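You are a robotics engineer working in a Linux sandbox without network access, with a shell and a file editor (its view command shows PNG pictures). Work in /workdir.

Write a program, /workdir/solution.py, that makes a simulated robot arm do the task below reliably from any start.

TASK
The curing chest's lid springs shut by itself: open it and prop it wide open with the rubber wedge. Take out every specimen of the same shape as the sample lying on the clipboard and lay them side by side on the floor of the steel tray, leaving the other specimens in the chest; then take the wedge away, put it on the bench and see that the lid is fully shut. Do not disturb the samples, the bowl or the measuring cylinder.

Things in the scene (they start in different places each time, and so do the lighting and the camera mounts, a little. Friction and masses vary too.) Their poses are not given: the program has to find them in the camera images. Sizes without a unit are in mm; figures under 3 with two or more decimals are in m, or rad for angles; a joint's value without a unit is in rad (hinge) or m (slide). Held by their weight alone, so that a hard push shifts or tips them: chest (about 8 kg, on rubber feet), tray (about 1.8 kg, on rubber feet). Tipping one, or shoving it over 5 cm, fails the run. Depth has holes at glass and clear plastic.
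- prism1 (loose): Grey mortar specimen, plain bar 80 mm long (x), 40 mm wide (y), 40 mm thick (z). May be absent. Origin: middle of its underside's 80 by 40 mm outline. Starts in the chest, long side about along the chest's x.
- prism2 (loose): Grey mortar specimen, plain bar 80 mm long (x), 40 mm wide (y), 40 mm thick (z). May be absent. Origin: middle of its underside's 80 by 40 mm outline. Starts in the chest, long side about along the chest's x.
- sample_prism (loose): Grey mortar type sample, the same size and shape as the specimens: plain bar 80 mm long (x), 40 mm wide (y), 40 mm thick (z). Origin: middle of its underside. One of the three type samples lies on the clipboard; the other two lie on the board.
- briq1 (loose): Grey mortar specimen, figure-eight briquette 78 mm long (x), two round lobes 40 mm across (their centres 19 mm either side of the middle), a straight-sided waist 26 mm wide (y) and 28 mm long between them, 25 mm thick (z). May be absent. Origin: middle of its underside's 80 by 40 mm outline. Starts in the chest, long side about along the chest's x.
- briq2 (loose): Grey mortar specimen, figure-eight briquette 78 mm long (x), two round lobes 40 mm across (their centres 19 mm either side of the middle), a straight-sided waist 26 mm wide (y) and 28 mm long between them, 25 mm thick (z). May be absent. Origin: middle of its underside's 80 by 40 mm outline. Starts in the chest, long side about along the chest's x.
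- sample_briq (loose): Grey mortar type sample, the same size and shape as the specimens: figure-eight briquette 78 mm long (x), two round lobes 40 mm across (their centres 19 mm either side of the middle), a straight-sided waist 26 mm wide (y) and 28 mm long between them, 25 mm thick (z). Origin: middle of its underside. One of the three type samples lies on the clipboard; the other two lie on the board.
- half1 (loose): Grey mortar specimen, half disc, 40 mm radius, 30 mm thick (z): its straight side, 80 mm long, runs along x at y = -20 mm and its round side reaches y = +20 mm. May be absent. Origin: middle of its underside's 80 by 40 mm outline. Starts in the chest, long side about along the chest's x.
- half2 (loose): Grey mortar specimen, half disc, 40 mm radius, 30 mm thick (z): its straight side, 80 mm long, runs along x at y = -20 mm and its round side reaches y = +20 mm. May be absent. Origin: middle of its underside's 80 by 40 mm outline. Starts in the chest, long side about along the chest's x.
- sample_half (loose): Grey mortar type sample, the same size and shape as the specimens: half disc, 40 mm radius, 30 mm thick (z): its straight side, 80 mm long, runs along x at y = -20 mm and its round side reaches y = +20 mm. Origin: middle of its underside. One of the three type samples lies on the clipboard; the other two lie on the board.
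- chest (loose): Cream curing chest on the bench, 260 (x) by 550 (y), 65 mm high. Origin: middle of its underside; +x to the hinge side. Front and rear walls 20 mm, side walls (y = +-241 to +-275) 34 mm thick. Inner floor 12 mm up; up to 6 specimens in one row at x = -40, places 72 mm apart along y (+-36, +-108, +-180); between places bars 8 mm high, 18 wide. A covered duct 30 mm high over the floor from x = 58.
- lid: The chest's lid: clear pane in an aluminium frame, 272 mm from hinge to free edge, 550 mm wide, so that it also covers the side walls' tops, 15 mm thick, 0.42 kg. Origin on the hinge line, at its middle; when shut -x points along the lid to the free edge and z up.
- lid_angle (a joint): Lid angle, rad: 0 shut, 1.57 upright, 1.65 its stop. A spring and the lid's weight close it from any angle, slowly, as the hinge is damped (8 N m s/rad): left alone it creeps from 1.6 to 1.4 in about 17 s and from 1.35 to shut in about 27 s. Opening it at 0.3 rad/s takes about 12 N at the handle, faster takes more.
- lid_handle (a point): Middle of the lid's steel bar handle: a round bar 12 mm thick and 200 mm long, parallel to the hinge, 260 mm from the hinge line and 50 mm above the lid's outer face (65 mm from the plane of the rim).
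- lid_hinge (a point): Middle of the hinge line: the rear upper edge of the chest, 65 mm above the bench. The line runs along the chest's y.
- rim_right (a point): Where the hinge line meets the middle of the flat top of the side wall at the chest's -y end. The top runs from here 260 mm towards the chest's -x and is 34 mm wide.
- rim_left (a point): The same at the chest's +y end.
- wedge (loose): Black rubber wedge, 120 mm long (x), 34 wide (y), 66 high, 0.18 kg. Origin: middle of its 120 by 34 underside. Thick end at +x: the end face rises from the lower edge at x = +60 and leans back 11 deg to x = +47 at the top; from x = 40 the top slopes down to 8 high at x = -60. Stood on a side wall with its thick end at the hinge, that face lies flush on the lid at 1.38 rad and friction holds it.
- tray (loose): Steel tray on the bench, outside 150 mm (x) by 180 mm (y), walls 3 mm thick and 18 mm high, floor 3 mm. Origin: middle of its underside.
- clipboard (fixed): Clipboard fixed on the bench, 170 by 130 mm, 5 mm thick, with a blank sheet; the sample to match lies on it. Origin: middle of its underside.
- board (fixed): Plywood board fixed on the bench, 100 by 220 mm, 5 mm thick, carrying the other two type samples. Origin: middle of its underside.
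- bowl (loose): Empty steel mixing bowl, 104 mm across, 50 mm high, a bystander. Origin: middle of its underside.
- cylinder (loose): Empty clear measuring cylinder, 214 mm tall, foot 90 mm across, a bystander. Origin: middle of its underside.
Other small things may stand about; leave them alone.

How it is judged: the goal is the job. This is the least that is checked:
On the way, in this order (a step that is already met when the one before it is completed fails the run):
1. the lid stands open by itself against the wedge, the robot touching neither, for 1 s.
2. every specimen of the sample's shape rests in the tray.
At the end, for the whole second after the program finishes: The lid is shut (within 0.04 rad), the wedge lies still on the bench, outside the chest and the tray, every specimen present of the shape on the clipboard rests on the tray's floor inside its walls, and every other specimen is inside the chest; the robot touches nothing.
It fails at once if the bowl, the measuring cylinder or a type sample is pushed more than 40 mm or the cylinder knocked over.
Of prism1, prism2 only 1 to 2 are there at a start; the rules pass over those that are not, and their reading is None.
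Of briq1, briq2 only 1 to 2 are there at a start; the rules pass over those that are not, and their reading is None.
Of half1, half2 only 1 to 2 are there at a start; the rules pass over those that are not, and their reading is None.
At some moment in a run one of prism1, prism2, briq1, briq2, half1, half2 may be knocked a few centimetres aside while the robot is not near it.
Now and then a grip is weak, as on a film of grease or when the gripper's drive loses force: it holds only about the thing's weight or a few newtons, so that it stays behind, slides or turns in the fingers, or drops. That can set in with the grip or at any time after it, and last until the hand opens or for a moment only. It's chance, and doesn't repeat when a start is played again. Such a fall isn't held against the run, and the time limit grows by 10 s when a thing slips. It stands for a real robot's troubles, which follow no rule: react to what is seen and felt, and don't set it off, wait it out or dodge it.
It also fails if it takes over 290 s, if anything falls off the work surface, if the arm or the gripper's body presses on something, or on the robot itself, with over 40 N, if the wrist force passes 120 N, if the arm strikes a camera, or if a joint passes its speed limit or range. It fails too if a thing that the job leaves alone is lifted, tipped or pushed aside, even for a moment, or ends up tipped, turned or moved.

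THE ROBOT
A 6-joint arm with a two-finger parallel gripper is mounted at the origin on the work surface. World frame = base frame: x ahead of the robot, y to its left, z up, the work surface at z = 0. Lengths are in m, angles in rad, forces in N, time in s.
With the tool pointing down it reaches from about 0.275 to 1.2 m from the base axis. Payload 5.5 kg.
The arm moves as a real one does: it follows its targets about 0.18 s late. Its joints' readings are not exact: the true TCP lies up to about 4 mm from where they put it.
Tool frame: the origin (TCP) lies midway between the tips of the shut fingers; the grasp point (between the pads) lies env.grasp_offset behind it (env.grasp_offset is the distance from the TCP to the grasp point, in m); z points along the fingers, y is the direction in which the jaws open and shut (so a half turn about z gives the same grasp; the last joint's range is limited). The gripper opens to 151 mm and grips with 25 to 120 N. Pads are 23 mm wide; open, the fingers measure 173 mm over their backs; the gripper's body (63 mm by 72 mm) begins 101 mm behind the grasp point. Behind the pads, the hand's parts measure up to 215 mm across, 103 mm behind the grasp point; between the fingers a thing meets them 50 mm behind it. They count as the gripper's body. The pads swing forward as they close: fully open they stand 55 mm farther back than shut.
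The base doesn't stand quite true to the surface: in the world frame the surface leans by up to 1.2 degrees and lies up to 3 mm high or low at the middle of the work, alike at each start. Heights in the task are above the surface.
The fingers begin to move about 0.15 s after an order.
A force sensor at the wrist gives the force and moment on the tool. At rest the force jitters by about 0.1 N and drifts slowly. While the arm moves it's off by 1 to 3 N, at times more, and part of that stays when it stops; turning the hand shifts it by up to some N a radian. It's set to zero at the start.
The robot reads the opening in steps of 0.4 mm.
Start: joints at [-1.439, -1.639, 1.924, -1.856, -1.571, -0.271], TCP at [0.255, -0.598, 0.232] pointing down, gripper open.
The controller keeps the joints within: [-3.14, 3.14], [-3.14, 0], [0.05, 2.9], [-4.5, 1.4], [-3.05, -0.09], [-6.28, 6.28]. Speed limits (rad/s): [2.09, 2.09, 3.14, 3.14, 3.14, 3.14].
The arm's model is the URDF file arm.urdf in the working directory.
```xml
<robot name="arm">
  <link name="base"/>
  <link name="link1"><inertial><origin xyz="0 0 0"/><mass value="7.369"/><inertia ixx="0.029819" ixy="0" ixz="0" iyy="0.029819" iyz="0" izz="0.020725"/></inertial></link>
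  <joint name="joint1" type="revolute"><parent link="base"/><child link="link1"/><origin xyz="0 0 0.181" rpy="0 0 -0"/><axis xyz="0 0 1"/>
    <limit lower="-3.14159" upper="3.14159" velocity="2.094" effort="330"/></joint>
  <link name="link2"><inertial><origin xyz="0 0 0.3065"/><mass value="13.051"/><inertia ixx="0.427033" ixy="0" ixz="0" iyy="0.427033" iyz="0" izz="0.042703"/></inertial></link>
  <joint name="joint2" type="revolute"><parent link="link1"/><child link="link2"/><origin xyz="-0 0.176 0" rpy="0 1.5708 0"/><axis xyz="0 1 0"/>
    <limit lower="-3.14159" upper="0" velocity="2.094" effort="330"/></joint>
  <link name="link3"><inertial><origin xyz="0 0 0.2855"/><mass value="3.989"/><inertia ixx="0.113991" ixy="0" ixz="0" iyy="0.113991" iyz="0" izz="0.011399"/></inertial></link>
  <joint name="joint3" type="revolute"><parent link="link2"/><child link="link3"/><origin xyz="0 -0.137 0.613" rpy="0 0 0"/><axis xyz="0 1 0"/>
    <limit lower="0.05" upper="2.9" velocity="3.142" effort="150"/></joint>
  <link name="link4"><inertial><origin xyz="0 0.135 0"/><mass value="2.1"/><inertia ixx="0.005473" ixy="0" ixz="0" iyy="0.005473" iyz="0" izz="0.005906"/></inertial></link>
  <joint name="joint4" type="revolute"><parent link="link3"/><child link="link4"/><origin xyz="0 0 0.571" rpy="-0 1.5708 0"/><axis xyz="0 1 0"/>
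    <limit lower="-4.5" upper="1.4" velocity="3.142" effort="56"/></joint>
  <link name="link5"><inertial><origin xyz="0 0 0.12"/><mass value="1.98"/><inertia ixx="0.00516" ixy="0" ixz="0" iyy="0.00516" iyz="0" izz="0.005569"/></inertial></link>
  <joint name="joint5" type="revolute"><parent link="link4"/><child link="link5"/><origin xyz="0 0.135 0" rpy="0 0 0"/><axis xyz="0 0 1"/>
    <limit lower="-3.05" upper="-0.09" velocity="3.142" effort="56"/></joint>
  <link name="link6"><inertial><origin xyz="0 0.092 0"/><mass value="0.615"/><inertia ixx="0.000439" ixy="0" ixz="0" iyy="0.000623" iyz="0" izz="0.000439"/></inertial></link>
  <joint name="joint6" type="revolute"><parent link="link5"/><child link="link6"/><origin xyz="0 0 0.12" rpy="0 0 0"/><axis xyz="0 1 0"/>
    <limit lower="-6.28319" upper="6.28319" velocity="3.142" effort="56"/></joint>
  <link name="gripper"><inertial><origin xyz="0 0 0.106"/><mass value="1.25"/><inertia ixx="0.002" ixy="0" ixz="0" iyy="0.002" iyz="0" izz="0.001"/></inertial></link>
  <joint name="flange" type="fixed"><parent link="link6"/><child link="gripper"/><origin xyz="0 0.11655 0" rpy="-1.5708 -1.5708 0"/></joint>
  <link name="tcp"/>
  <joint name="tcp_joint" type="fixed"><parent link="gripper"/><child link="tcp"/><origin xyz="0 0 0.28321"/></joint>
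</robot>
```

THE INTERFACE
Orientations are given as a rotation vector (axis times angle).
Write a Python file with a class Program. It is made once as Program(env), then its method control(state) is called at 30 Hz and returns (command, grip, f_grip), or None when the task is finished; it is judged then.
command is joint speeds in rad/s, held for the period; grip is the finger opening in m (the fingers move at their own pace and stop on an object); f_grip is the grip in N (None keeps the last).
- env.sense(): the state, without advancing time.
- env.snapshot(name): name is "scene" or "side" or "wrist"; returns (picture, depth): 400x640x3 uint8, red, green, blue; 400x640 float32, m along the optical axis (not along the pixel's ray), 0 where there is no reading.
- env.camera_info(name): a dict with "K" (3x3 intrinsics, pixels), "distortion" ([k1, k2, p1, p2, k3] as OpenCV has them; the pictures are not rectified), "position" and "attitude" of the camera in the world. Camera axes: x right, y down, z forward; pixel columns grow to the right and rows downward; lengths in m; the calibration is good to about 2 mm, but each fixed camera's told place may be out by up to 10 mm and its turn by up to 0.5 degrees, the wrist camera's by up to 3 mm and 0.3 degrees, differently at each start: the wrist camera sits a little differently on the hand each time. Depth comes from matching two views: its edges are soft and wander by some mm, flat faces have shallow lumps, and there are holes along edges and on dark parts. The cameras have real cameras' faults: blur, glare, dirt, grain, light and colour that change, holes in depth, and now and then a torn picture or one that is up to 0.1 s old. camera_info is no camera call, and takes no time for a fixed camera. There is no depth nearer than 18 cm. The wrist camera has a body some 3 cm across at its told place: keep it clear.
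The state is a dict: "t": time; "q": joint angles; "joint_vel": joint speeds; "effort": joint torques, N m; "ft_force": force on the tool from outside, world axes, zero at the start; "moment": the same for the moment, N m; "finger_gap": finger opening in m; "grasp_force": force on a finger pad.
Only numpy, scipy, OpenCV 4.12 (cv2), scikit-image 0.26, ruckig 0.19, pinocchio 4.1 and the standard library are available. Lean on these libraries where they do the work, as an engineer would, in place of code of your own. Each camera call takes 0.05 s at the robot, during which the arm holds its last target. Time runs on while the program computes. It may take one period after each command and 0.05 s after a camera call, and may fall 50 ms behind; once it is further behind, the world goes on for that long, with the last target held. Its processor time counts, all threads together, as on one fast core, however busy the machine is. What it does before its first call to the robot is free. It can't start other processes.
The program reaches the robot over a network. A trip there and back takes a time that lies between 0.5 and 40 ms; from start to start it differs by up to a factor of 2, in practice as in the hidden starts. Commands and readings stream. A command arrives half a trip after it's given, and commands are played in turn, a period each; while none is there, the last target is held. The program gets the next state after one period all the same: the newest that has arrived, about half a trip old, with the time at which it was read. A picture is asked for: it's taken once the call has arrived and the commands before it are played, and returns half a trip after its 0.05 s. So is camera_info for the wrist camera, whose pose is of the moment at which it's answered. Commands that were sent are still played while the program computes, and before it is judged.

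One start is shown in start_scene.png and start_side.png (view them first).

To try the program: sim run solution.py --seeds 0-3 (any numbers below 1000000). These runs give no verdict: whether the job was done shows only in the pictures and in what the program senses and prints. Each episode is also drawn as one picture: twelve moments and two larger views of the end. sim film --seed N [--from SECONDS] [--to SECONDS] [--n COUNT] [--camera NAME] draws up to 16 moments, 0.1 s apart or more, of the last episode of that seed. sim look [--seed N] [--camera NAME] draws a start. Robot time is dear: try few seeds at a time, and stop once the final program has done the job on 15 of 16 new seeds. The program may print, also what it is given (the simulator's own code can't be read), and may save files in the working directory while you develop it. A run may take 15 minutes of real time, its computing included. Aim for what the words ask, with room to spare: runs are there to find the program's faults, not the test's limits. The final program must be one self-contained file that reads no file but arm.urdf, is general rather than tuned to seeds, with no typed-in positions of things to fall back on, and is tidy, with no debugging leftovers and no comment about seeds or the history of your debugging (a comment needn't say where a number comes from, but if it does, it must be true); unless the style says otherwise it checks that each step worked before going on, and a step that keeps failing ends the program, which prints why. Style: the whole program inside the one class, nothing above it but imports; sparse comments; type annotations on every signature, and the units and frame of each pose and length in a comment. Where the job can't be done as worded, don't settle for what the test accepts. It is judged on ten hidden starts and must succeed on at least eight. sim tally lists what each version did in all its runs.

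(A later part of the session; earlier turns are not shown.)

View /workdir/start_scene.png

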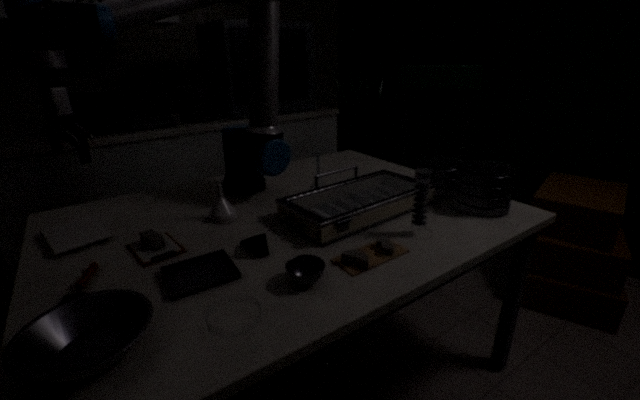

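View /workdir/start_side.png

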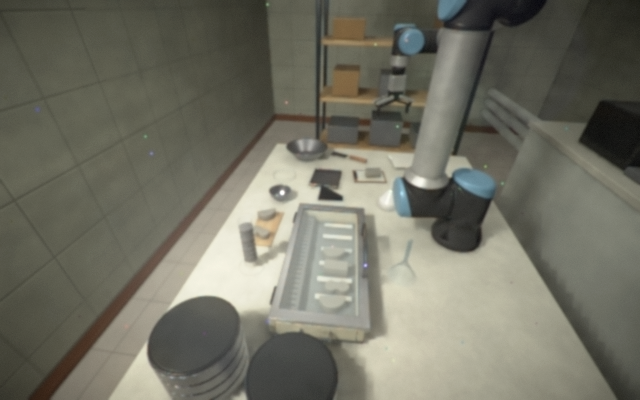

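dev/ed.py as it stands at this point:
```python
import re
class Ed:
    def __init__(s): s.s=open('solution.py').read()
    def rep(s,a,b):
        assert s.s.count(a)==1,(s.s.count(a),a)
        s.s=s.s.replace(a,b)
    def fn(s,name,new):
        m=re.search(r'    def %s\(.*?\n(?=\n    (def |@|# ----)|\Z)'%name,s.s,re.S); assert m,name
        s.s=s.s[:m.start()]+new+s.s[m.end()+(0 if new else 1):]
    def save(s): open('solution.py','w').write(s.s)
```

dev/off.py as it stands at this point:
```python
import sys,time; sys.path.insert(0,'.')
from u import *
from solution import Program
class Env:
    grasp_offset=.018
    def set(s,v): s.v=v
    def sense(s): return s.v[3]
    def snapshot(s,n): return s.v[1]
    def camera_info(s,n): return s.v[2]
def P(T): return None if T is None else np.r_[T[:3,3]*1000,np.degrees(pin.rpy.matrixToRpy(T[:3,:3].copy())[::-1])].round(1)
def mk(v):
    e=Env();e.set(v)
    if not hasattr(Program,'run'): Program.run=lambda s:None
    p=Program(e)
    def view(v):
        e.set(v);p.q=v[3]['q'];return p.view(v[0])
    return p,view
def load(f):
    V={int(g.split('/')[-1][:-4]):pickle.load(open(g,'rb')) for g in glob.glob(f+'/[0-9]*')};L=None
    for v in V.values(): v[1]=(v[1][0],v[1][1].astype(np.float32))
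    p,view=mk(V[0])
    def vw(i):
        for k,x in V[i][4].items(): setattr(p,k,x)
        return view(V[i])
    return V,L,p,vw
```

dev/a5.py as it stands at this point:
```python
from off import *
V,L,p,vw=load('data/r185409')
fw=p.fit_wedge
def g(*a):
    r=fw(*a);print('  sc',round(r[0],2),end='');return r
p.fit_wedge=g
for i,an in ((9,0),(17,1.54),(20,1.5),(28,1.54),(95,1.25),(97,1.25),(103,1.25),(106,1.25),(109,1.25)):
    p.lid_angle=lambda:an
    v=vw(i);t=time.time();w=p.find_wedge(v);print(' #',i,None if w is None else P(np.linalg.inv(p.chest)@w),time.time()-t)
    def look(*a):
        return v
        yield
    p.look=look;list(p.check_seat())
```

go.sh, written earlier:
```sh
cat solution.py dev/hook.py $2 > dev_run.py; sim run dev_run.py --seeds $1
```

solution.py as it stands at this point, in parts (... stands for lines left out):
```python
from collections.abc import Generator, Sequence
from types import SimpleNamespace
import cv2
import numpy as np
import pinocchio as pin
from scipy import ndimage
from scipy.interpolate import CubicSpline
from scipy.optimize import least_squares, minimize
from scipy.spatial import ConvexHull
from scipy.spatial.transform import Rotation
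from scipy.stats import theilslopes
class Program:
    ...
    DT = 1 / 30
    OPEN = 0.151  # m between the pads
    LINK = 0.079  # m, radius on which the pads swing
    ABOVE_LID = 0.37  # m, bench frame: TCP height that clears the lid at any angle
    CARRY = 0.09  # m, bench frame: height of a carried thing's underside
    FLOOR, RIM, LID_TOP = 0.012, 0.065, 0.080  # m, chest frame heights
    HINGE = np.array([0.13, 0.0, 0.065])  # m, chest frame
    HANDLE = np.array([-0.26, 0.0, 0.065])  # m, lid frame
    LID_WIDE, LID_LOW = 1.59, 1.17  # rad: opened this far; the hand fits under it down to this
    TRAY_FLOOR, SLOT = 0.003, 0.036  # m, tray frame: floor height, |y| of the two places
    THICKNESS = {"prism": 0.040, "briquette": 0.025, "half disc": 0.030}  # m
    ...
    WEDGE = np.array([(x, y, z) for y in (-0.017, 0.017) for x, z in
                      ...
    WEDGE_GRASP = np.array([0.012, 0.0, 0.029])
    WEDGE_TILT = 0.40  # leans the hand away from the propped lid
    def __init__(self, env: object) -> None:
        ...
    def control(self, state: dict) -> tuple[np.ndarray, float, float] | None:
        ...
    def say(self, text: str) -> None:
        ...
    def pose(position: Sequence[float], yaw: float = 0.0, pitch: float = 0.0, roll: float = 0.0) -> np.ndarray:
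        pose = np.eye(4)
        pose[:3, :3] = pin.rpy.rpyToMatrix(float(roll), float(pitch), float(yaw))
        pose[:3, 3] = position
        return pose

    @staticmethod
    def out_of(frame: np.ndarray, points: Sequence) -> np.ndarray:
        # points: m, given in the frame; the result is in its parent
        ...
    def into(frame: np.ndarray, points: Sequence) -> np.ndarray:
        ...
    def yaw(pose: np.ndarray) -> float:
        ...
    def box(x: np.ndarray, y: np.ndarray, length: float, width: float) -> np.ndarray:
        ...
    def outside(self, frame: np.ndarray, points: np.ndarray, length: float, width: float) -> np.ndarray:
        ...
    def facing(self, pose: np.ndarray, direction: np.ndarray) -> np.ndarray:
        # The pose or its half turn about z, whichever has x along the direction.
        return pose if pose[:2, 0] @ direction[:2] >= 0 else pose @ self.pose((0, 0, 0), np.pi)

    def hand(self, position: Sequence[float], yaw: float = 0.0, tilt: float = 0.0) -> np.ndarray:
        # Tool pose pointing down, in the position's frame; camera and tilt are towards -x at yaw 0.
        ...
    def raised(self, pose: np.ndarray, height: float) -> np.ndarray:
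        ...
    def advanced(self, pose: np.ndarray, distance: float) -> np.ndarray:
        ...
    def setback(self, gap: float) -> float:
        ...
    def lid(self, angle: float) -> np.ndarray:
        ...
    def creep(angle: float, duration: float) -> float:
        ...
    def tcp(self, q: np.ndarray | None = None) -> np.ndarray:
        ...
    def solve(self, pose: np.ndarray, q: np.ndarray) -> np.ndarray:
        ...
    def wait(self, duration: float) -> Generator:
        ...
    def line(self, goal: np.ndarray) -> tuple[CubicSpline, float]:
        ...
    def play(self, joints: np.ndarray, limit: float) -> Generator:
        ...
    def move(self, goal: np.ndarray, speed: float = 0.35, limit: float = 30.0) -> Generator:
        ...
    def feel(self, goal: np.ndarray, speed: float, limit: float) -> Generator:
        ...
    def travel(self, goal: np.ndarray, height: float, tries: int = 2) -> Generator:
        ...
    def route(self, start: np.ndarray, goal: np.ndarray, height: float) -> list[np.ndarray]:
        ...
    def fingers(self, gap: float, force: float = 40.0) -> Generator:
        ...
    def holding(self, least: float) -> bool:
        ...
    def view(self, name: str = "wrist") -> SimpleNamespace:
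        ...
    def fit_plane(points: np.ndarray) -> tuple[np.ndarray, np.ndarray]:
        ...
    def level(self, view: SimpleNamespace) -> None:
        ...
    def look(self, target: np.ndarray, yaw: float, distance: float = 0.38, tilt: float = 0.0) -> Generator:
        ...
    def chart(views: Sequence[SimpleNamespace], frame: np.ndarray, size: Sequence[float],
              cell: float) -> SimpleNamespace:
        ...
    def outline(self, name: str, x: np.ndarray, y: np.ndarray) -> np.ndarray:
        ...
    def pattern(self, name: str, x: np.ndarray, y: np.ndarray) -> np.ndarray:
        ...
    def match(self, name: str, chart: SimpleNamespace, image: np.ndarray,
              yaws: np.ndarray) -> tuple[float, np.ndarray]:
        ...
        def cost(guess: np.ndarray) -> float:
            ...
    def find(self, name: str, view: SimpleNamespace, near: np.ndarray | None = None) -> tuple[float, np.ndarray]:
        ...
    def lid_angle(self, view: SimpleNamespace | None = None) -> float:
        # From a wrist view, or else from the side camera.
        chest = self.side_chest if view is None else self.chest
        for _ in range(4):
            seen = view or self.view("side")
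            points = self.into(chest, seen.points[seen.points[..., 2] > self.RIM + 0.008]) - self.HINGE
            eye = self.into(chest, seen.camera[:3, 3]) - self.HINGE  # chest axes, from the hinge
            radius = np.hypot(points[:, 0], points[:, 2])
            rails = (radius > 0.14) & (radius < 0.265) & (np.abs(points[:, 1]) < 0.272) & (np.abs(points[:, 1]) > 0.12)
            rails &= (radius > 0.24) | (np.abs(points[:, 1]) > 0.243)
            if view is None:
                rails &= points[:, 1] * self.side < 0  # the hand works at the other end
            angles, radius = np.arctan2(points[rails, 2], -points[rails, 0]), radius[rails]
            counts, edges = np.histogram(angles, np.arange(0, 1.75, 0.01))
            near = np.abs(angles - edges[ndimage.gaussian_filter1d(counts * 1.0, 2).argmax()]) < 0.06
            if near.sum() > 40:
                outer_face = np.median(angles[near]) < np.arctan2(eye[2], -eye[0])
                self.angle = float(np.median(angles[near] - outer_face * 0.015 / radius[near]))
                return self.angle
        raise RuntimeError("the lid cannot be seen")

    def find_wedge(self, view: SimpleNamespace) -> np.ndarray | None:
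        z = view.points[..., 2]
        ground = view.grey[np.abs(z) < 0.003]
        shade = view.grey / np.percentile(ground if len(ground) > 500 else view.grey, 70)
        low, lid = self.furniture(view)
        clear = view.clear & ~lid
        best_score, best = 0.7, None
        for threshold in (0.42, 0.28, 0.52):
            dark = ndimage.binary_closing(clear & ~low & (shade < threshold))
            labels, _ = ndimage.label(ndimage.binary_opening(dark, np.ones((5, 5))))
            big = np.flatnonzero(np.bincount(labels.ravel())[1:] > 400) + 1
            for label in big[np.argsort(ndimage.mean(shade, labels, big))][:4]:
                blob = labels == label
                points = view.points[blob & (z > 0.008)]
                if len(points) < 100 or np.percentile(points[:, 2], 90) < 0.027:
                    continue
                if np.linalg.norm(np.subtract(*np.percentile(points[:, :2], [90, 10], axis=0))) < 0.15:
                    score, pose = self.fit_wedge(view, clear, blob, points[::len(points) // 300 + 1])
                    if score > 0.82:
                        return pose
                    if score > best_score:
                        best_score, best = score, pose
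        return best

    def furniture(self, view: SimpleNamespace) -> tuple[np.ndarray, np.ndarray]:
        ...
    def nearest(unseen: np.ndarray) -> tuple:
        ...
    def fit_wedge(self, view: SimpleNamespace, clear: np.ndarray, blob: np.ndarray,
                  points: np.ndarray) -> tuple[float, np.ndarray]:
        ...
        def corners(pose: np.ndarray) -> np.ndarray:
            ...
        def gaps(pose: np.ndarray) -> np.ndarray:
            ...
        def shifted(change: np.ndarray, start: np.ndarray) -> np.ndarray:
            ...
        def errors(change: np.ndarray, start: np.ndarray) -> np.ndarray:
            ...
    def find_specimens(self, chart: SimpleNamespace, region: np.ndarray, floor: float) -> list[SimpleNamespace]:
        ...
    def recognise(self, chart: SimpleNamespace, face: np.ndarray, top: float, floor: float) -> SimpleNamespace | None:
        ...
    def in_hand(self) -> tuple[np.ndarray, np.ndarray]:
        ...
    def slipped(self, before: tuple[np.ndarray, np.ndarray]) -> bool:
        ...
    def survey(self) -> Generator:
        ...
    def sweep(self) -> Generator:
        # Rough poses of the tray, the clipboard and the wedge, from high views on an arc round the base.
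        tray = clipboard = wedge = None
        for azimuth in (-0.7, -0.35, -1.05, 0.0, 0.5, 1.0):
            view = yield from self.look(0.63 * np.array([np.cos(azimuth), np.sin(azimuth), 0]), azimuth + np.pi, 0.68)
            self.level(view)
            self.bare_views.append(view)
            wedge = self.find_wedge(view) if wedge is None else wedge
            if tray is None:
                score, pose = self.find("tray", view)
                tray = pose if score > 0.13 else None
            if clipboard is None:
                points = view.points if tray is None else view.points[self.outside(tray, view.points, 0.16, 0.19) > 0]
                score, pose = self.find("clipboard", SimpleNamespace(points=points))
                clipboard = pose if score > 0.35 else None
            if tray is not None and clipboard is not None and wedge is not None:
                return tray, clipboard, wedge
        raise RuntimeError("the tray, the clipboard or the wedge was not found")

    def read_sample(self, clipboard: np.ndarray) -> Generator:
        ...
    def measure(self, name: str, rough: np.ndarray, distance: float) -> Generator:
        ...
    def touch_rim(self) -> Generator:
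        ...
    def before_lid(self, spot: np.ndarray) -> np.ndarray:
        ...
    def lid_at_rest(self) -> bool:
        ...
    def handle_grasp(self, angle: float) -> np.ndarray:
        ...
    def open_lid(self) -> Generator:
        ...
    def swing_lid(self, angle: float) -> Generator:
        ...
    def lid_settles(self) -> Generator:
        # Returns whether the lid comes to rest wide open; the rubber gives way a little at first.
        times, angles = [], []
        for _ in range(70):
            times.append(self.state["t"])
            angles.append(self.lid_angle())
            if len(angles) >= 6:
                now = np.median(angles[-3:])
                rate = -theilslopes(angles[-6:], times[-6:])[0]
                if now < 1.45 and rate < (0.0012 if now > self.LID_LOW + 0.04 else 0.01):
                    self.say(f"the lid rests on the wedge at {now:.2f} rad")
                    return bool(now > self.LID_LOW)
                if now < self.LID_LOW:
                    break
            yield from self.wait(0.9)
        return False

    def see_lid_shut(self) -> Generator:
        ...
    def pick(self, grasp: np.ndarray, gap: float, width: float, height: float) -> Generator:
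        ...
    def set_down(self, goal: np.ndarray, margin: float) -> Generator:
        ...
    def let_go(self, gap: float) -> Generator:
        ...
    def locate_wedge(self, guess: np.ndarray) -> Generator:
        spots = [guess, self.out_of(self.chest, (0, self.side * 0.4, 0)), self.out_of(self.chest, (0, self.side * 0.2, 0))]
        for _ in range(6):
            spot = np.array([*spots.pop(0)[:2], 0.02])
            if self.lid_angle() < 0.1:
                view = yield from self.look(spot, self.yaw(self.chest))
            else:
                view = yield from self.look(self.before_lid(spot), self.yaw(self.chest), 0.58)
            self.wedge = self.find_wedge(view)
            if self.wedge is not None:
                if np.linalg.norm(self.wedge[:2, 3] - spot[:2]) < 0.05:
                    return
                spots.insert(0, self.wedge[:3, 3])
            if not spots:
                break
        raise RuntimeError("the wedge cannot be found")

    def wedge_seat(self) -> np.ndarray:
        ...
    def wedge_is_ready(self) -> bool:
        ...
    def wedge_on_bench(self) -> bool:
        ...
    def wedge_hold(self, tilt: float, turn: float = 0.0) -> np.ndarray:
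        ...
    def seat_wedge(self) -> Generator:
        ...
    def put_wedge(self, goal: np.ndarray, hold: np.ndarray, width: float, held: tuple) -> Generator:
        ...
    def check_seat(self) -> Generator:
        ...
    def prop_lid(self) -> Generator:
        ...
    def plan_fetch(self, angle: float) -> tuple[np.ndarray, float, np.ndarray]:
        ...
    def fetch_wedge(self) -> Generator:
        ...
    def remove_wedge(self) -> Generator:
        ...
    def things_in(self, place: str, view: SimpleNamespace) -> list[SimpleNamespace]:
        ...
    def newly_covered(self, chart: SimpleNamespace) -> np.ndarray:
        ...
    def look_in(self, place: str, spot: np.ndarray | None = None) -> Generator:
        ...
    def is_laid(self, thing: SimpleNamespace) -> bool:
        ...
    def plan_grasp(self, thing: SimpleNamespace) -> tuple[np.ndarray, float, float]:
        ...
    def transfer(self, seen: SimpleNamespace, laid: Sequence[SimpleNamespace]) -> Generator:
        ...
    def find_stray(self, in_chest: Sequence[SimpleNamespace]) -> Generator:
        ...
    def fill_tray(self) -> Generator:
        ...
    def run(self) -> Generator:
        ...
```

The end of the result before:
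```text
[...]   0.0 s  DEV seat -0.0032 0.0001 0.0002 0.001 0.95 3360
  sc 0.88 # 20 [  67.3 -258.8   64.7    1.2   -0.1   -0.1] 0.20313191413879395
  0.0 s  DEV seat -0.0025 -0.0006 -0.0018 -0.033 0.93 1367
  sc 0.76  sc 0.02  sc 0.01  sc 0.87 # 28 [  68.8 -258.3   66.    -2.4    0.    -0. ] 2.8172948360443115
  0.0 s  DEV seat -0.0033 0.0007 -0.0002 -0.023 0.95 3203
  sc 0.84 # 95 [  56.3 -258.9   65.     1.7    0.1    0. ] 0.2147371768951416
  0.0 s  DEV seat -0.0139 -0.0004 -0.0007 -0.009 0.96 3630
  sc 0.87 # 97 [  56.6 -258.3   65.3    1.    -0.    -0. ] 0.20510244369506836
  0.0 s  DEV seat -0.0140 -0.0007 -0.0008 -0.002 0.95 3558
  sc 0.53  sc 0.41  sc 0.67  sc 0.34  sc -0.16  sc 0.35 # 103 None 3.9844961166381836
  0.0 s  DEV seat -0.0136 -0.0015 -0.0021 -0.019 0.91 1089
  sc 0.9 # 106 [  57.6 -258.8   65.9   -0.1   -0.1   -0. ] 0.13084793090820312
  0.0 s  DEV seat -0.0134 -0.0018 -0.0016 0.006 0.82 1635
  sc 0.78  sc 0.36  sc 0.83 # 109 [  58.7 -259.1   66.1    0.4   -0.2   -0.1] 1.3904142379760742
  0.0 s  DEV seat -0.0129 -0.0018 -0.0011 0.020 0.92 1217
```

```bash
cd /workdir; cat > dev/e4.py <<'E'
from ed import *
e=Ed()
e.rep("def find_wedge(self, view: SimpleNamespace) -> np.ndarray | None:\n","def find_wedge(self, view: SimpleNamespace) -> tuple[bool, np.ndarray | None]:\n        # Whether the fit is good enough to grip by, and the wedge's likeliest pose.\n")
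e.rep("""                        return pose
                    if score > best_score:
                        best_score, best = score, pose
        return best
""","""                        return True, pose
                    if score > best_score:
                        best_score, best = score, pose
        return False, best
""")
e.rep("best_score, best = 0.7, None","best_score, best = 0.66, None")
e.rep("self.find_wedge(view) if wedge","self.find_wedge(view)[1] if wedge")
e.rep("""            self.wedge = self.find_wedge(view)
            if self.wedge is not None:
                if np.linalg.norm(self.wedge[:2, 3] - spot[:2]) < 0.05:
                    return
                spots.insert(0, self.wedge[:3, 3])
""","""            sure, self.wedge = self.find_wedge(view)
            if self.wedge is not None:
                if sure and np.linalg.norm(self.wedge[:2, 3] - spot[:2]) < 0.07:
                    return
                spots.insert(0, self.wedge[:3, 3] + 0.03 * (-1) ** attempt * self.chest[:3, 1])
""")
e.rep("""        for _ in range(6):
            spot =""","""        for attempt in range(6):
            spot =""")
e.save()
E
python3 dev/e4.py; time sh dev/go.sh 5-8
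```

```text
seed 5: ran (144.82 s, 1.39 s of it while the program computed)
  peaks (forces smoothed over 0.04 s; joint_speed as a share of its limit): {'wrist_N': 37.88, 'joint_speed': 0.61}
  printed:
    data/r193635
      1.8 s    v1 wedge 0.84 [ 445.5 -178.3    0.3   -4.7   -0.3    0. ]
      7.2 s  the sample is a prism
     13.2 s    v10 wedge 0.96 [ -66.2 -420.2   -0.    -2.2   -0.1   -0. ]
     34.6 s  DEV touch z [-0.0016  0.0001  0.0018]
     36.7 s  DEV seat -0.0026 0.0002 -0.0002 -0.009 0.96 3346
     40.3 s  DEV rim 0.0017
     79.3 s  the lid rests on the wedge at 1.26 rad
     81.3 s    v61 chest: briq 0.87 (-42 36 13 0) l0.01; pris 0.89 (-44 181 13 2) l0.01; half 0.88 (-38 -107 13 2) l0.01; pris 0.89 (-36 107 12 -5) l0.02; half 0.90 (-30 -44 13 -0) l0.04
     82.7 s    v62 chest: pris 0.90 (-43 182 13 4) l0.02; briq 0.87 (-42 37 13 -2) l0.00; pris 0.89 (-36 108 13 -4) l0.01; half 0.86 (-38 -106 13 -0) l0.02; half 0.85 (-32 -42 13 -0) l0.00
     82.7 s  DEV grasp [0.     0.     0.0114] 0.056 0.04
     91.8 s  DEV down -0.0003
     94.9 s    v66 tray: pris 0.89 (-2 -36 4 0) l0.02
     98.0 s    v69 chest: briq 0.87 (-42 36 13 -0) l0.01; half 0.89 (-38 -106 13 0) l0.03; pris 0.89 (-36 107 12 -4) l0.01; half 0.89 (-32 -44 13 0) l0.01
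     99.3 s    v70 chest: briq 0.89 (-42 36 13 -0) l0.02; half 0.87 (-38 -106 12 -0) l0.01; pris 0.89 (-36 107 13 -5) l0.01; half 0.88 (-30 -43 13 -2) l0.01
     99.3 s  DEV grasp [0.     0.     0.0114] 0.056 0.04
    107.9 s  DEV down 0.0001
    111.0 s    v74 tray: pris 0.89 (-1 -36 4 -0) l0.02; pris 0.90 (-0 35 4 2) l0.01
    114.0 s    v77 chest: briq 0.88 (-41 36 13 0) l0.01; half 0.88 (-38 -106 13 0) l0.02; half 0.89 (-31 -44 12 0) l0.01
    114.0 s  2 laid in the tray, 3 left in the chest
    115.6 s  DEV seat -0.0131 -0.0005 -0.0002 0.009 0.95 3214
    127.9 s    v84 wedge 0.93 [ -64.8 -420.8   -0.2   -0.6   -0.1   -0.3]
    127.9 s  the wedge is on the bench
    143.4 s  done
    shift [-0.0013 -0.0008  0.    ] bench [ 0.   0.   4.5  0.   0.3 -0.7] chest [532.2 240.7   0.   -2.7   0.    0. ] tray [ 561.5 -385.2    0.    -7.6    0.     0. ]
    lid 11:-0.016 13:-0.016 15:-0.012 24:1.596 41:1.422 46:1.366 50:1.346 55:1.327 60:1.308 65:1.290 70:1.275 75:1.259 79:1.256 95:1.259 111:1.255 116:1.258 125:1.003 128:0.852 128:0.843 133:0.578 138:0.259 143:-0.018
seed 6: ran (126.83 s, 4.47 s of it while the program computed)
  peaks (forces smoothed over 0.04 s; joint_speed as a share of its limit): {'wrist_N': 31.56, 'joint_speed': 0.61}
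  printed:
    data/r193637
      1.8 s    v1 wedge 0.89 [ 499.6 -197.3   -1.     7.9   -0.8    1.4]
      7.2 s  the sample is a half disc
     13.1 s    v10 wedge 0.76 [ -10.3 -409.4   -0.1    8.7   -0.2   -0. ]
     13.1 s    v10 wedge 0.13 [  34.8 -438.    17.8 -156.7   -0.3   90. ]
     13.1 s    v10 wedge 0.10 [  46.1 -394.6   28.3  177.2   -1.3  -90. ]
     13.1 s    v10 wedge 0.81 [ -10.2 -409.4   -0.1    9.2   -0.4   -0.1]
     13.1 s    v10 wedge 0.25 [  10.1 -281.4   27.4  178.9   -0.5  -89.9]
     14.9 s    v13 wedge 0.79 [ -10.8 -409.4   -0.6    8.8   -0.3   -0.5]
     14.9 s    v13 wedge 0.11 [  33.9 -424.    16.5  116.3   -3.9  -92.2]
     14.9 s    v13 wedge 0.12 [  47.8 -413.9   27.9 -167.7   -1.9   90. ]
     14.9 s    v13 wedge 0.89 [  -9.9 -410.2   -0.4    7.8   -0.3   -0.4]
     36.3 s  DEV touch z [-0.0024  0.0002  0.0017]
     38.4 s  DEV seat -0.0048 -0.0008 -0.0005 0.009 0.95 3673
     42.6 s  DEV rim -0.0026
     76.8 s  the lid rests on the wedge at 1.27 rad
     78.8 s    v59 chest: pris 0.90 (-48 -30 13 -0) l0.01; pris 0.89 (-44 38 12 3) l0.01; half 0.88 (-46 182 12 4) l0.01; briq 0.87 (-39 -182 12 4) l0.01; briq 0.87 (-32 106 13 -0) l0.01
     80.3 s    v60 chest: pris 0.88 (-48 -28 13 -0) l0.01; pris 0.89 (-43 41 12 3) l0.01; half 0.89 (-45 184 13 4) l0.01; briq 0.87 (-32 109 13 -2) l0.00
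     80.3 s  DEV grasp [0.     0.     0.0082] 0.056 0.04
     89.4 s  DEV down -0.0008
     92.5 s    v64 tray: half 0.90 (-2 -36 4 -0) l0.01
     95.5 s    v67 chest: pris 0.91 (-48 -30 13 0) l0.01; pris 0.89 (-44 38 12 0) l0.01; briq 0.88 (-40 -182 12 0) l0.02; briq 0.88 (-32 107 13 2) l0.01
     95.5 s  1 laid in the tray, 4 left in the chest
     97.2 s  DEV seat -0.0141 -0.0014 -0.0007 0.020 0.96 3886
    109.1 s    v74 wedge 0.28 [ -38.  -409.5  -19.    -2.2   -2.    -0. ]
    109.1 s    v74 wedge 0.33 [ -31.5 -410.5  -14.8   -1.2   -1.4    0.1]
    109.1 s    v74 wedge 0.16 [-63.1 -84.8  71.6 129.5  51.3 131.3]
    110.5 s    v77 wedge 0.27 [ -45.4 -410.5  -23.6   -0.    -2.1    0. ]
    110.5 s    v77 wedge 0.07 [-26.2 -90.4  61.8  74.5  62.5 -99. ]
    110.5 s    v77 wedge 0.44 [  14.6 -412.   -12.4  179.7  -71.4  179.3]
    110.5 s    v77 wedge 0.26 [-29.6 -52.3  29.3  -0.4   0.1 -90.2]
    112.8 s    v80 wedge 0.90 [  -4.3 -409.7    0.5   -0.5    0.1   -0.3]
    114.3 s    v83 wedge 0.69 [  -7.  -410.6   -0.3   -0.2   -0.8   -0. ]
    114.3 s    v83 wedge 0.82 [  -6.7 -411.3   -0.    -0.9   -0.6    0. ]
    115.8 s    v86 wedge 0.91 [  -7.3 -410.8   -0.1   -1.6   -0.4    0.3]
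    115.8 s  the wedge is on the bench
    125.5 s  done
    shift [ 0.002  -0.0005 -0.    ] bench [-0.  -0.   3.5  0.   0.2 -0.7] chest [521.9 211.8   0.   -1.3   0.    0. ] tray [ 587.9 -374.8    0.    -2.5    0.     0. ]
    lid 11:-0.020 13:-0.019 15:-0.019 18:-0.019 27:1.584 43:1.404 46:1.368 51:1.346 56:1.324 60:1.307 65:1.292 70:1.278 75:1.266 93:1.264 97:1.268 106:1.022 109:0.892 109:0.861 113:0.700 114:0.611 118:0.387 123:0.044 125:-0.019
seed 7: stopped at 0.00 s: the program stopped with an error, or used up its computing time (0.0 s)
  peaks (forces smoothed over 0.04 s; joint_speed as a share of its limit): {'wrist_N': 0.0, 'joint_speed': 0.0}
  printed:
    Traceback (most recent call last):
      File "/workdir/dev_run.py", line 1082, in __init__
        r=Rec(env); r.p=s; s.log=[]; s.la=[]; super().__init__(r)
      File "/workdir/dev_run.py", line 1071, in __init__
        def __init__(s,e): s.e=e; s.grasp_offset=e.grasp_offset; s.v=[]; s.dir='data/r%d'%(time.time()*10%1e6); os.makedirs(s.dir); print(s.dir)
                                                                                                                ~~~~~~~~~~~^^^^^^^
    FileExistsError: [Errno 17] File exists: 'data/r193635'
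seed 8: stopped at 0.00 s: the program stopped with an error, or used up its computing time (0.0 s)
  peaks (forces smoothed over 0.04 s; joint_speed as a share of its limit): {'wrist_N': 0.0, 'joint_speed': 0.0}
  printed:
    Traceback (most recent call last):
      File "/workdir/dev_run.py", line 1082, in __init__
        r=Rec(env); r.p=s; s.log=[]; s.la=[]; super().__init__(r)
      File "/workdir/dev_run.py", line 1071, in __init__
        def __init__(s,e): s.e=e; s.grasp_offset=e.grasp_offset; s.v=[]; s.dir='data/r%d'%(time.time()*10%1e6); os.makedirs(s.dir); print(s.dir)
                                                                                                                ~~~~~~~~~~~^^^^^^^
    FileExistsError: [Errno 17] File exists: 'data/r193635'
seed 5 drawn, picture: /workdir/pics/film_14_5.png
seed 6 drawn, picture: /workdir/pics/film_14_6.png
4 run

real	6m4.155s
user	0m0.054s
sys	0m0.020s
```

```bash
cd /workdir; sed -i "s/s.dir='data\/r%d'%(time.time()\*10%1e6)/s.dir='data\/r'+os.urandom(3).hex()/" dev/hook.py; cat > dev/e5.py <<'E'
from ed import *
e=Ed()
e.rep("""        for threshold in (0.42, 0.28, 0.52):
            dark = ndimage.binary_closing(clear & ~low & (shade < threshold))
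""","""        for threshold in (0.42, np.where(z > 0.007, 0.8, 0.36), 0.28):  # plain, under glare, among shadows
            dark = ndimage.binary_closing(clear & ~low & (shade < threshold))
""")
e.rep("if len(points) < 100 or np.percentile(points[:, 2], 90) < 0.027:","if len(points) < 100 or np.percentile(points[:, 2], 90) < 0.027 or np.percentile(shade[blob], 25) > 0.45:")
e.rep("rate < (0.0012 if now > self.LID_LOW + 0.04 else 0.01)","rate < (0.0012 if now > self.LID_LOW + 0.04 and times[-1] < 160 else 0.01)")
e.save()
E
python3 dev/e5.py; cat > dev/a5.py <<'E'
from off import *
V,L,p,vw=load('data/r193637')
fw=p.fit_wedge
def g(*a):
    r=fw(*a);print('  sc',round(r[0],2),end='');return r
p.fit_wedge=g
for i,an in ((9,0),(12,0),(73,.86),(76,.8),(79,.7),(82,.6)):
    p.lid_angle=lambda:an
    v=vw(i);t=time.time();w=p.find_wedge(v)[1];print(' #',i,None if w is None else P(np.linalg.inv(p.chest)@w),time.time()-t)
E
python3 dev/a5.py;  time sh dev/go.sh 7-10
```

View /workdir/pics/film_14_5.png

```text
  sc 0.75  sc 0.93 # 9 [  -9.9 -409.1   -0.1    9.    -0.3   -0.1] 0.6917519569396973
  sc 0.81  sc 0.94 # 12 [  -8.9 -409.3    0.5    8.8   -0.1    0.1] 0.661750078201294
  sc 0.29  sc 0.92 # 73 [  -7.6 -410.4   -0.4   -0.5   -0.1    0.1] 0.6421434879302979
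  sc 0.27  sc 0.06  sc 0.89 # 76 [  -5.8 -411.9    0.8   -1.5   -0.     0.3] 1.3725345134735107
  sc 0.9 # 79 [  -4.3 -409.8    0.5   -0.5    0.1   -0.3] 0.10913729667663574
  sc 0.69  sc 0.9 # 82 [  -6.2 -411.     0.1   -0.2   -0.6    0.1] 0.6596622467041016
seed 7: ran (142.59 s, 1.56 s of it while the program computed)
  peaks (forces smoothed over 0.04 s; joint_speed as a share of its limit): {'wrist_N': 30.07, 'joint_speed': 0.61}
  printed:
    data/rbf663d
      1.8 s    v1 wedge 0.89 [ 509.7 -187.7   -0.3   -4.3    0.3    0.9]
      7.2 s  the sample is a half disc
     13.1 s    v10 wedge 0.96 [  12.5 -434.    -0.1   -0.9   -0.2   -0. ]
     33.8 s  DEV touch z [-0.0031  0.0001  0.0021]
     35.9 s  DEV seat -0.0051 -0.0006 0.0002 0.021 0.96 3688
     39.9 s  DEV rim -0.0010
     76.9 s  the lid rests on the wedge at 1.27 rad
     78.9 s    v59 chest: briq 0.87 (-72 177 12 7) l0.01; pris 0.89 (-52 35 13 -5) l0.01; half 0.88 (-52 -107 12 2) l0.01; briq 0.88 (-48 -180 12 -0) l0.02; half 0.89 (-44 106 12 -0) l0.02; pris 0.89 (-40 -35 13 5) l0.01
     80.3 s    v60 chest: briq 0.82 (-71 175 12 9) l0.02; pris 0.89 (-53 34 13 -4) l0.00; half 0.88 (-52 -108 13 4) l0.02; briq 0.87 (-49 -182 13 -5) l0.02; half 0.87 (-45 105 12 -2) l0.01; pris 0.89 (-41 -36 13 4) l0.01
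     80.3 s  DEV grasp [0.     0.     0.0086] 0.056 0.04
     88.6 s  DEV down 0.0004
     91.8 s    v64 tray: half 0.90 (0 -36 4 -0) l0.01
     94.8 s    v67 chest: briq 0.87 (-72 176 12 5) l0.00; pris 0.89 (-53 35 12 -5) l0.01; briq 0.88 (-47 -181 12 -3) l0.02; half 0.88 (-43 106 12 -4) l0.03; pris 0.90 (-39 -35 13 5) l0.00
     96.2 s    v68 chest: briq 0.87 (-72 177 13 3) l0.01; pris 0.90 (-52 36 13 -4) l0.01; briq 0.85 (-47 -181 13 -6) l0.02; half 0.88 (-44 106 13 -3) l0.01; pris 0.89 (-39 -34 12 4) l0.01
     96.2 s  DEV grasp [0.     0.     0.0086] 0.056 0.04
    104.9 s  DEV down -0.0003
    107.9 s    v72 tray: half 0.90 (-0 -36 4 -0) l0.01; half 0.89 (-0 36 4 0) l0.01
    111.0 s    v75 chest: briq 0.88 (-72 177 12 5) l0.01; pris 0.89 (-52 34 12 -4) l0.01; briq 0.88 (-47 -181 12 -2) l0.02; pris 0.90 (-39 -35 13 4) l0.01
    111.0 s  2 laid in the tray, 4 left in the chest
    112.6 s  DEV seat -0.0131 -0.0008 -0.0010 -0.004 0.95 3822
    124.8 s    v82 wedge 0.92 [  15.  -435.1   -0.2    0.2   -0.5   -0.1]
    124.8 s  the wedge is on the bench
    141.2 s  done
    shift [ 0.0022  0.0006 -0.    ] bench [-0.  -0.   4.4  0.   0.3 -0.7] chest [525.1 245.2   0.   -3.1   0.    0. ] tray [ 568.  -365.5    0.     6.    -0.     0. ]
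    lid 11:-0.019 13:-0.018 16:-0.017 24:1.595 40:1.417 45:1.367 50:1.350 55:1.331 60:1.311 64:1.294 69:1.285 74:1.267 77:1.267 92:1.270 108:1.268 113:1.267 122:1.030 125:0.906 127:0.807 132:0.529 136:0.199 141:-0.019
seed 8: ran (188.11 s, 0.86 s of it while the program computed)
  peaks (forces smoothed over 0.04 s; joint_speed as a share of its limit): {'wrist_N': 29.41, 'joint_speed': 0.61}
  printed:
    data/rcb32d2
      1.8 s    v1 wedge 0.89 [ 449.2 -189.3    0.5   -3.6   -0.    -0.3]
      7.3 s  the sample is a half disc
     13.3 s    v10 wedge 0.95 [ -93.7 -433.5    0.    -8.8   -0.3    0. ]
     34.9 s  DEV touch z [0.0001 0.0001 0.0023]
     37.0 s  DEV seat -0.0019 -0.0008 -0.0006 0.007 0.96 3634
     40.9 s  DEV rim 0.0000
     57.7 s  the wedge does not hold the lid
     60.8 s    v38 wedge 0.89 [  53.5 -259.4   66.5   -0.8    0.1   -0. ]
     77.1 s  DEV touch z [ 0.008  -0.      0.0019]
     79.2 s  DEV seat -0.0032 -0.0010 -0.0006 0.011 0.95 3658
     83.0 s  DEV rim 0.0000
     98.9 s  the wedge does not hold the lid
    102.0 s    v65 wedge 0.87 [  53.  -260.9   65.9   -1.5    0.     0.2]
    118.4 s  DEV touch z [0.0079 0.     0.0014]
    120.5 s  DEV seat -0.0022 -0.0008 -0.0005 0.008 0.97 3624
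    124.3 s  DEV rim 0.0000
    141.2 s  the wedge does not hold the lid
    144.3 s    v93 wedge 0.90 [  52.9 -258.1   66.    -2.2    0.2   -0. ]
    160.6 s  DEV touch z [0.008  0.     0.0015]
    162.7 s  DEV seat -0.0023 -0.0027 -0.0015 0.032 0.96 3615
    166.6 s  DEV rim 0.0000
    183.5 s  the wedge does not hold the lid
    186.5 s    v121 wedge 0.90 [  52.3 -258.4   65.9   -1.6    0.1    0.2]
    186.5 s  giving up: the lid could not be propped
    shift [ 0.0021  0.0002 -0.    ] bench [ 0.   0.   4.9  0.   0.3 -0.7] chest [513.4 250.7   0.    4.2  -0.    0. ] tray [ 584.9 -384.2    0.    -2.1    0.     0. ]
    lid 11:-0.023 13:-0.022 16:-0.022 24:1.589 41:1.417 46:1.361 51:1.233 56:1.173 61:1.109 61:1.104 67:1.587 84:1.419 85:1.390 90:1.259 95:1.202 99:1.156 102:1.117 109:1.593 125:1.422 130:1.368 134:1.236 139:1.179 144:1.111 144:1.112 146:1.090 151:1.591 167:1.419 169:1.392 174:1.269 179:1.209 183:1.147 187:1.105
seed 9: ran (135.69 s, 1.36 s of it while the program computed)
  peaks (forces smoothed over 0.04 s; joint_speed as a share of its limit): {'wrist_N': 35.9, 'joint_speed': 0.61}
  printed:
    data/rcf322c
      1.9 s    v1 wedge 0.90 [ 441.7 -192.6   -1.6   -8.3   -0.3   -0.2]
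      7.3 s  the sample is a prism
     13.2 s    v10 wedge 0.96 [-116.6 -390.6   -0.1  -12.5   -0.3   -0. ]
     34.5 s  DEV touch z [-0.0003  0.0001  0.0018]
     36.6 s  DEV seat -0.0023 -0.0007 -0.0002 0.011 0.96 3661
     40.7 s  DEV rim -0.0016
     72.0 s  the lid rests on the wedge at 1.29 rad
     73.9 s    v53 chest: half 0.87 (-67 -175 13 -19) l0.02; briq 0.87 (-48 112 12 -6) l0.03; pris 0.90 (-34 -104 12 -0) l0.01; pris 0.90 (-33 -38 13 4) l0.01
     75.3 s    v54 chest: half 0.89 (-67 -176 13 -17) l0.01; briq 0.87 (-49 111 12 -4) l0.01; pris 0.91 (-34 -106 13 0) l0.01; pris 0.90 (-33 -39 13 5) l0.01
     75.3 s  DEV grasp [0.     0.     0.0114] 0.056 0.04
     83.5 s  DEV down 0.0007
     86.6 s    v58 tray: pris 0.91 (-0 -36 4 0) l0.01
     89.5 s    v61 chest: half 0.88 (-67 -175 12 -19) l0.02; briq 0.86 (-48 112 13 -3) l0.01; pris 0.90 (-33 -38 12 4) l0.01
     90.6 s    v62 chest: half 0.88 (-67 -175 13 -17) l0.01; briq 0.87 (-48 112 13 -4) l0.01; pris 0.89 (-32 -39 13 5) l0.01
     90.6 s  DEV grasp [0.     0.     0.0114] 0.056 0.04
     98.8 s  DEV down 0.0005
    101.8 s    v66 tray: pris 0.90 (-0 -36 4 -0) l0.01; pris 0.90 (-2 35 4 2) l0.00
    104.7 s    v69 chest: half 0.87 (-68 -174 13 -16) l0.02; briq 0.87 (-49 111 12 -5) l0.01
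    104.7 s  2 laid in the tray, 2 left in the chest
    106.3 s  DEV seat -0.0103 -0.0006 -0.0002 0.010 0.96 3807
    117.9 s    v76 wedge 0.92 [-115.6 -391.6   -0.4   -0.4   -0.1   -0.1]
    117.9 s  the wedge is on the bench
    134.3 s  done
    shift [ 0.0001 -0.0017  0.    ] bench [-0.  -0.   4.5  0.   0.3 -0.7] chest [533.  208.    0.    4.1  -0.    0. ] tray [ 579.7 -363.7    0.     7.2   -0.     0. ]
    lid 11:-0.018 13:-0.019 15:-0.020 24:1.594 41:1.403 46:1.375 51:1.359 56:1.340 60:1.319 65:1.302 70:1.293 87:1.295 102:1.290 106:1.292 115:1.067 118:0.937 121:0.789 126:0.501 131:0.168 134:-0.019
seed 10: ran (124.96 s, 1.12 s of it while the program computed)
  peaks (forces smoothed over 0.04 s; joint_speed as a share of its limit): {'wrist_N': 36.99, 'joint_speed': 0.61}
  printed:
    data/r40fd0f
      1.8 s    v1 wedge 0.84 [ 478.  -172.5    0.3   -4.4    0.8   -0. ]
      7.4 s  the sample is a prism
     13.3 s    v10 wedge 0.97 [ -25.7 -383.4    0.4    2.    -0.1   -0.1]
     34.1 s  DEV touch z [-0.0009  0.0001  0.0018]
     36.2 s  DEV seat -0.0024 -0.0003 0.0001 0.010 0.95 3612
     39.8 s  DEV rim 0.0022
     77.8 s  the lid rests on the wedge at 1.23 rad
     79.8 s    v60 chest: half 0.88 (-50 107 13 3) l0.00; briq 0.86 (-46 -178 13 -5) l0.03; pris 0.89 (-40 -109 13 2) l0.00; briq 0.87 (10 32 13 -0) l0.00
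     81.1 s    v61 chest: half 0.87 (-48 106 13 -0) l0.00; briq 0.87 (-47 -179 13 -4) l0.03; pris 0.90 (-42 -110 13 0) l0.01; briq 0.87 (8 32 12 0) l0.01
     81.1 s  DEV grasp [0.     0.     0.0114] 0.056 0.04
     89.4 s  DEV down 0.0005
     92.5 s    v65 tray: pris 0.90 (-0 -36 4 -0) l0.01
     95.5 s    v68 chest: half 0.88 (-50 107 13 2) l0.01; briq 0.87 (-47 -178 13 -5) l0.03; briq 0.87 (10 32 13 0) l0.00
     95.5 s  1 laid in the tray, 3 left in the chest
     97.1 s  DEV seat -0.0147 -0.0009 -0.0010 -0.003 0.95 3738
    109.2 s    v75 wedge 0.93 [ -24.4 -384.9   -0.2   -0.1   -0.5   -0.1]
    109.2 s  the wedge is on the bench
    123.5 s  done
    shift [ 0.0028  0.0026 -0.    ] bench [ 0.   0.   2.8  0.   0.1 -0.7] chest [537.9 203.7   0.   -4.7   0.    0. ] tray [ 574.5 -394.8    0.     6.1   -0.     0. ]
    lid 11:-0.019 13:-0.018 15:-0.020 24:1.599 40:1.426 45:1.370 50:1.342 55:1.308 60:1.288 64:1.262 69:1.245 74:1.234 78:1.228 92:1.228 97:1.229 106:0.971 109:0.823 112:0.644 117:0.346 122:-0.004 124:-0.018
seed 7 drawn, picture: /workdir/pics/film_18_7.png
seed 8 drawn, picture: /workdir/pics/film_18_8.png
seed 9 drawn, picture: /workdir/pics/film_18_9.png
seed 10 drawn, picture: /workdir/pics/film_18_10.png
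4 run

real	10m52.750s
user	0m0.056s
sys	0m0.025s
```

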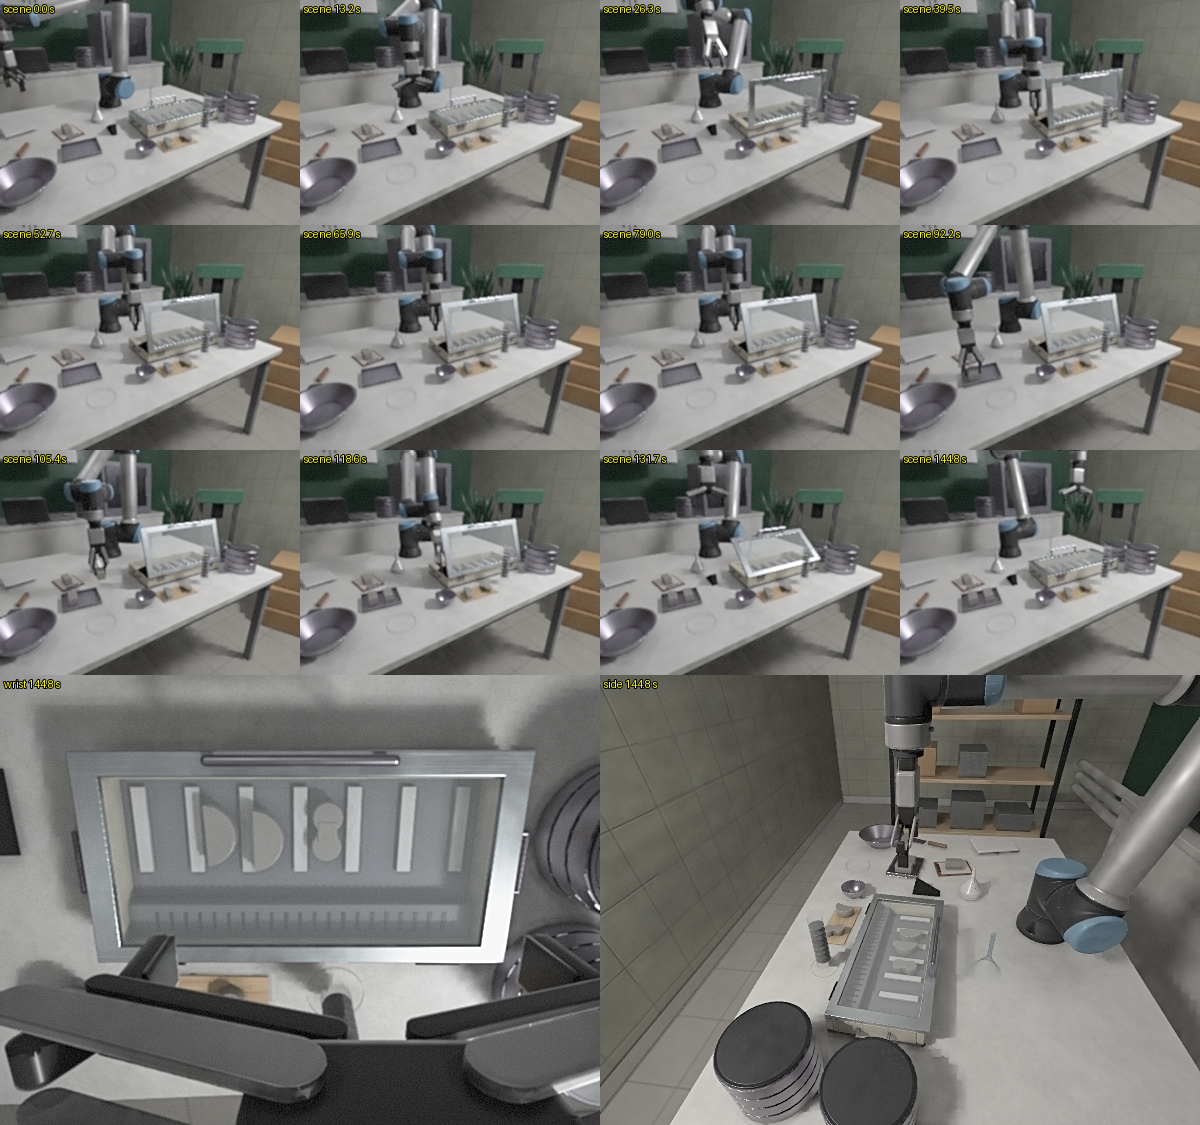

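```bash
cd /workdir; cat > dev/e6.py <<'E'
from ed import *
e=Ed()
e.rep("""                outer_face = np.median(angles[near]) < np.arctan2(eye[2], -eye[0])
""","""                outer_face = np.clip(0.5 + (np.arctan2(eye[2], -eye[0]) - np.median(angles[near])) / 1.2, 0, 1)
""")
e.save()
E
python3 dev/e6.py; cat > dev/a7.py <<'E'
from off import *
for d in ('rcb32d2','rcf322c','r40fd0f'):
    V,L,p,vw=load('data/'+d)
    for i in sorted(V):
        if V[i][0]=='side' and i: vw(i);print(round(V[i][3]['t']),round(p.lid_angle(),3),end=' | ')
    L=pickle.load(open('data/'+d+'/log.pkl','rb'))[1];Q=np.array([l[1] for l in L]);print('\n',Q.min(0),Q.max(0))
def seg(a,b): return np.linspace(a,b,15)
def gap(q):
    pin.framesForwardKinematics(m,dd,q);o=[x.translation.copy() for x in dd.oMi];R=[x.rotation.copy() for x in dd.oMi];T=fk(q)
    A=[(seg(o[2],o[2]+R[2]@[0,0,.613]),.06),(seg(o[1],o[2]+R[2]@[0,.03,0]),.085),(seg(o[0],o[1]),.09),(seg(o[2],o[2]+R[2]@[0,0,.1]),.08)]
    B=[(seg(o[4],o[5]),.055),(seg(o[5]-R[5]@[0,0,.02],o[6]),.05),(seg(o[6]-R[6]@[0,.02,0],T[:3,3]-.12*T[:3,2]),.05),(seg(*[(T@[.087,-.02,-.224,1])[:3]]*2),.025)]
    return min(np.linalg.norm(a[:,None]-b,axis=2).min()-r-s for a,r in A for b,s in B)
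p.bench=np.eye(4)
for pos in ((.46,-.19,.01),(.45,-.17,.01),(.52,-.18,.01),(.45,.02,.025),(.42,.02,.025)):
  for t in (.2,.3,.4,.45,.5,.55):
    try: q=p.solve(p.advanced(p.hand(pos,0,t),-.035),np.array([-.5,-1.8,2.3,-2,-1.57,2.5]));print(pos,t,q[2].round(2),round(gap(q),3))
    except RuntimeError: print(pos,t,'no')
E
python3 dev/a7.py
```

```text
11 -0.023 | 47 1.313 | 55 1.218 | 62 1.112 | 85 1.356 | 93 1.258 | 132 1.308 | 139 1.211 | 151 1.571 | 170 1.35 | 178 1.251 | 
 [-1.439  -2.2877  1.4885 -2.6695 -1.5858 -1.2906] [ 0.1994 -1.4666  2.6987 -1.4572 -1.2438  3.2719]
11 -0.018 | 47 1.339 | 55 1.312 | 62 1.279 | 70 1.258 | 121 0.799 | 129 0.307 | 
 [-1.439  -2.3089  1.4781 -2.6832 -1.5881 -1.4878] [ 0.1438 -1.3673  2.7128 -1.4572 -1.1738  3.2144]
11 -0.019 | 46 1.34 | 54 1.288 | 61 1.245 | 69 1.215 | 77 1.197 | 113 0.597 | 121 0.068 | 
 [-1.439  -2.3295  1.499  -2.7908 -1.6095 -1.5606] [ 0.1577 -1.3499  2.736  -1.4572 -1.1674  3.3809]
(0.46, -0.19, 0.01) 0.2 2.54 0.179
(0.46, -0.19, 0.01) 0.3 2.61 0.143
(0.46, -0.19, 0.01) 0.4 2.68 0.107
(0.46, -0.19, 0.01) 0.45 2.71 0.09
(0.46, -0.19, 0.01) 0.5 2.74 0.073
(0.46, -0.19, 0.01) 0.55 2.77 0.057
(0.45, -0.17, 0.01) 0.2 2.56 0.166
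(0.45, -0.17, 0.01) 0.3 2.63 0.13
(0.45, -0.17, 0.01) 0.4 2.7 0.095
(0.45, -0.17, 0.01) 0.45 2.73 0.078
(0.45, -0.17, 0.01) 0.5 2.77 0.061
(0.45, -0.17, 0.01) 0.55 2.8 0.046
(0.52, -0.18, 0.01) 0.2 2.46 0.216
(0.52, -0.18, 0.01) 0.3 2.54 0.177
(0.52, -0.18, 0.01) 0.4 2.62 0.137
(0.52, -0.18, 0.01) 0.45 2.65 0.118
(0.52, -0.18, 0.01) 0.5 2.69 0.098
(0.52, -0.18, 0.01) 0.55 2.73 0.079
(0.45, 0.02, 0.025) 0.2 2.6 0.148
(0.45, 0.02, 0.025) 0.3 2.68 0.107
(0.45, 0.02, 0.025) 0.4 2.75 0.067
(0.45, 0.02, 0.025) 0.45 2.79 0.047
(0.45, 0.02, 0.025) 0.5 2.83 0.028
(0.45, 0.02, 0.025) 0.55 2.86 0.011
(0.42, 0.02, 0.025) 0.2 2.63 0.13
(0.42, 0.02, 0.025) 0.3 2.71 0.092
(0.42, 0.02, 0.025) 0.4 2.78 0.056
(0.42, 0.02, 0.025) 0.45 2.81 0.04
(0.42, 0.02, 0.025) 0.5 2.83 0.029
(0.42, 0.02, 0.025) 0.55 2.84 0.003
```

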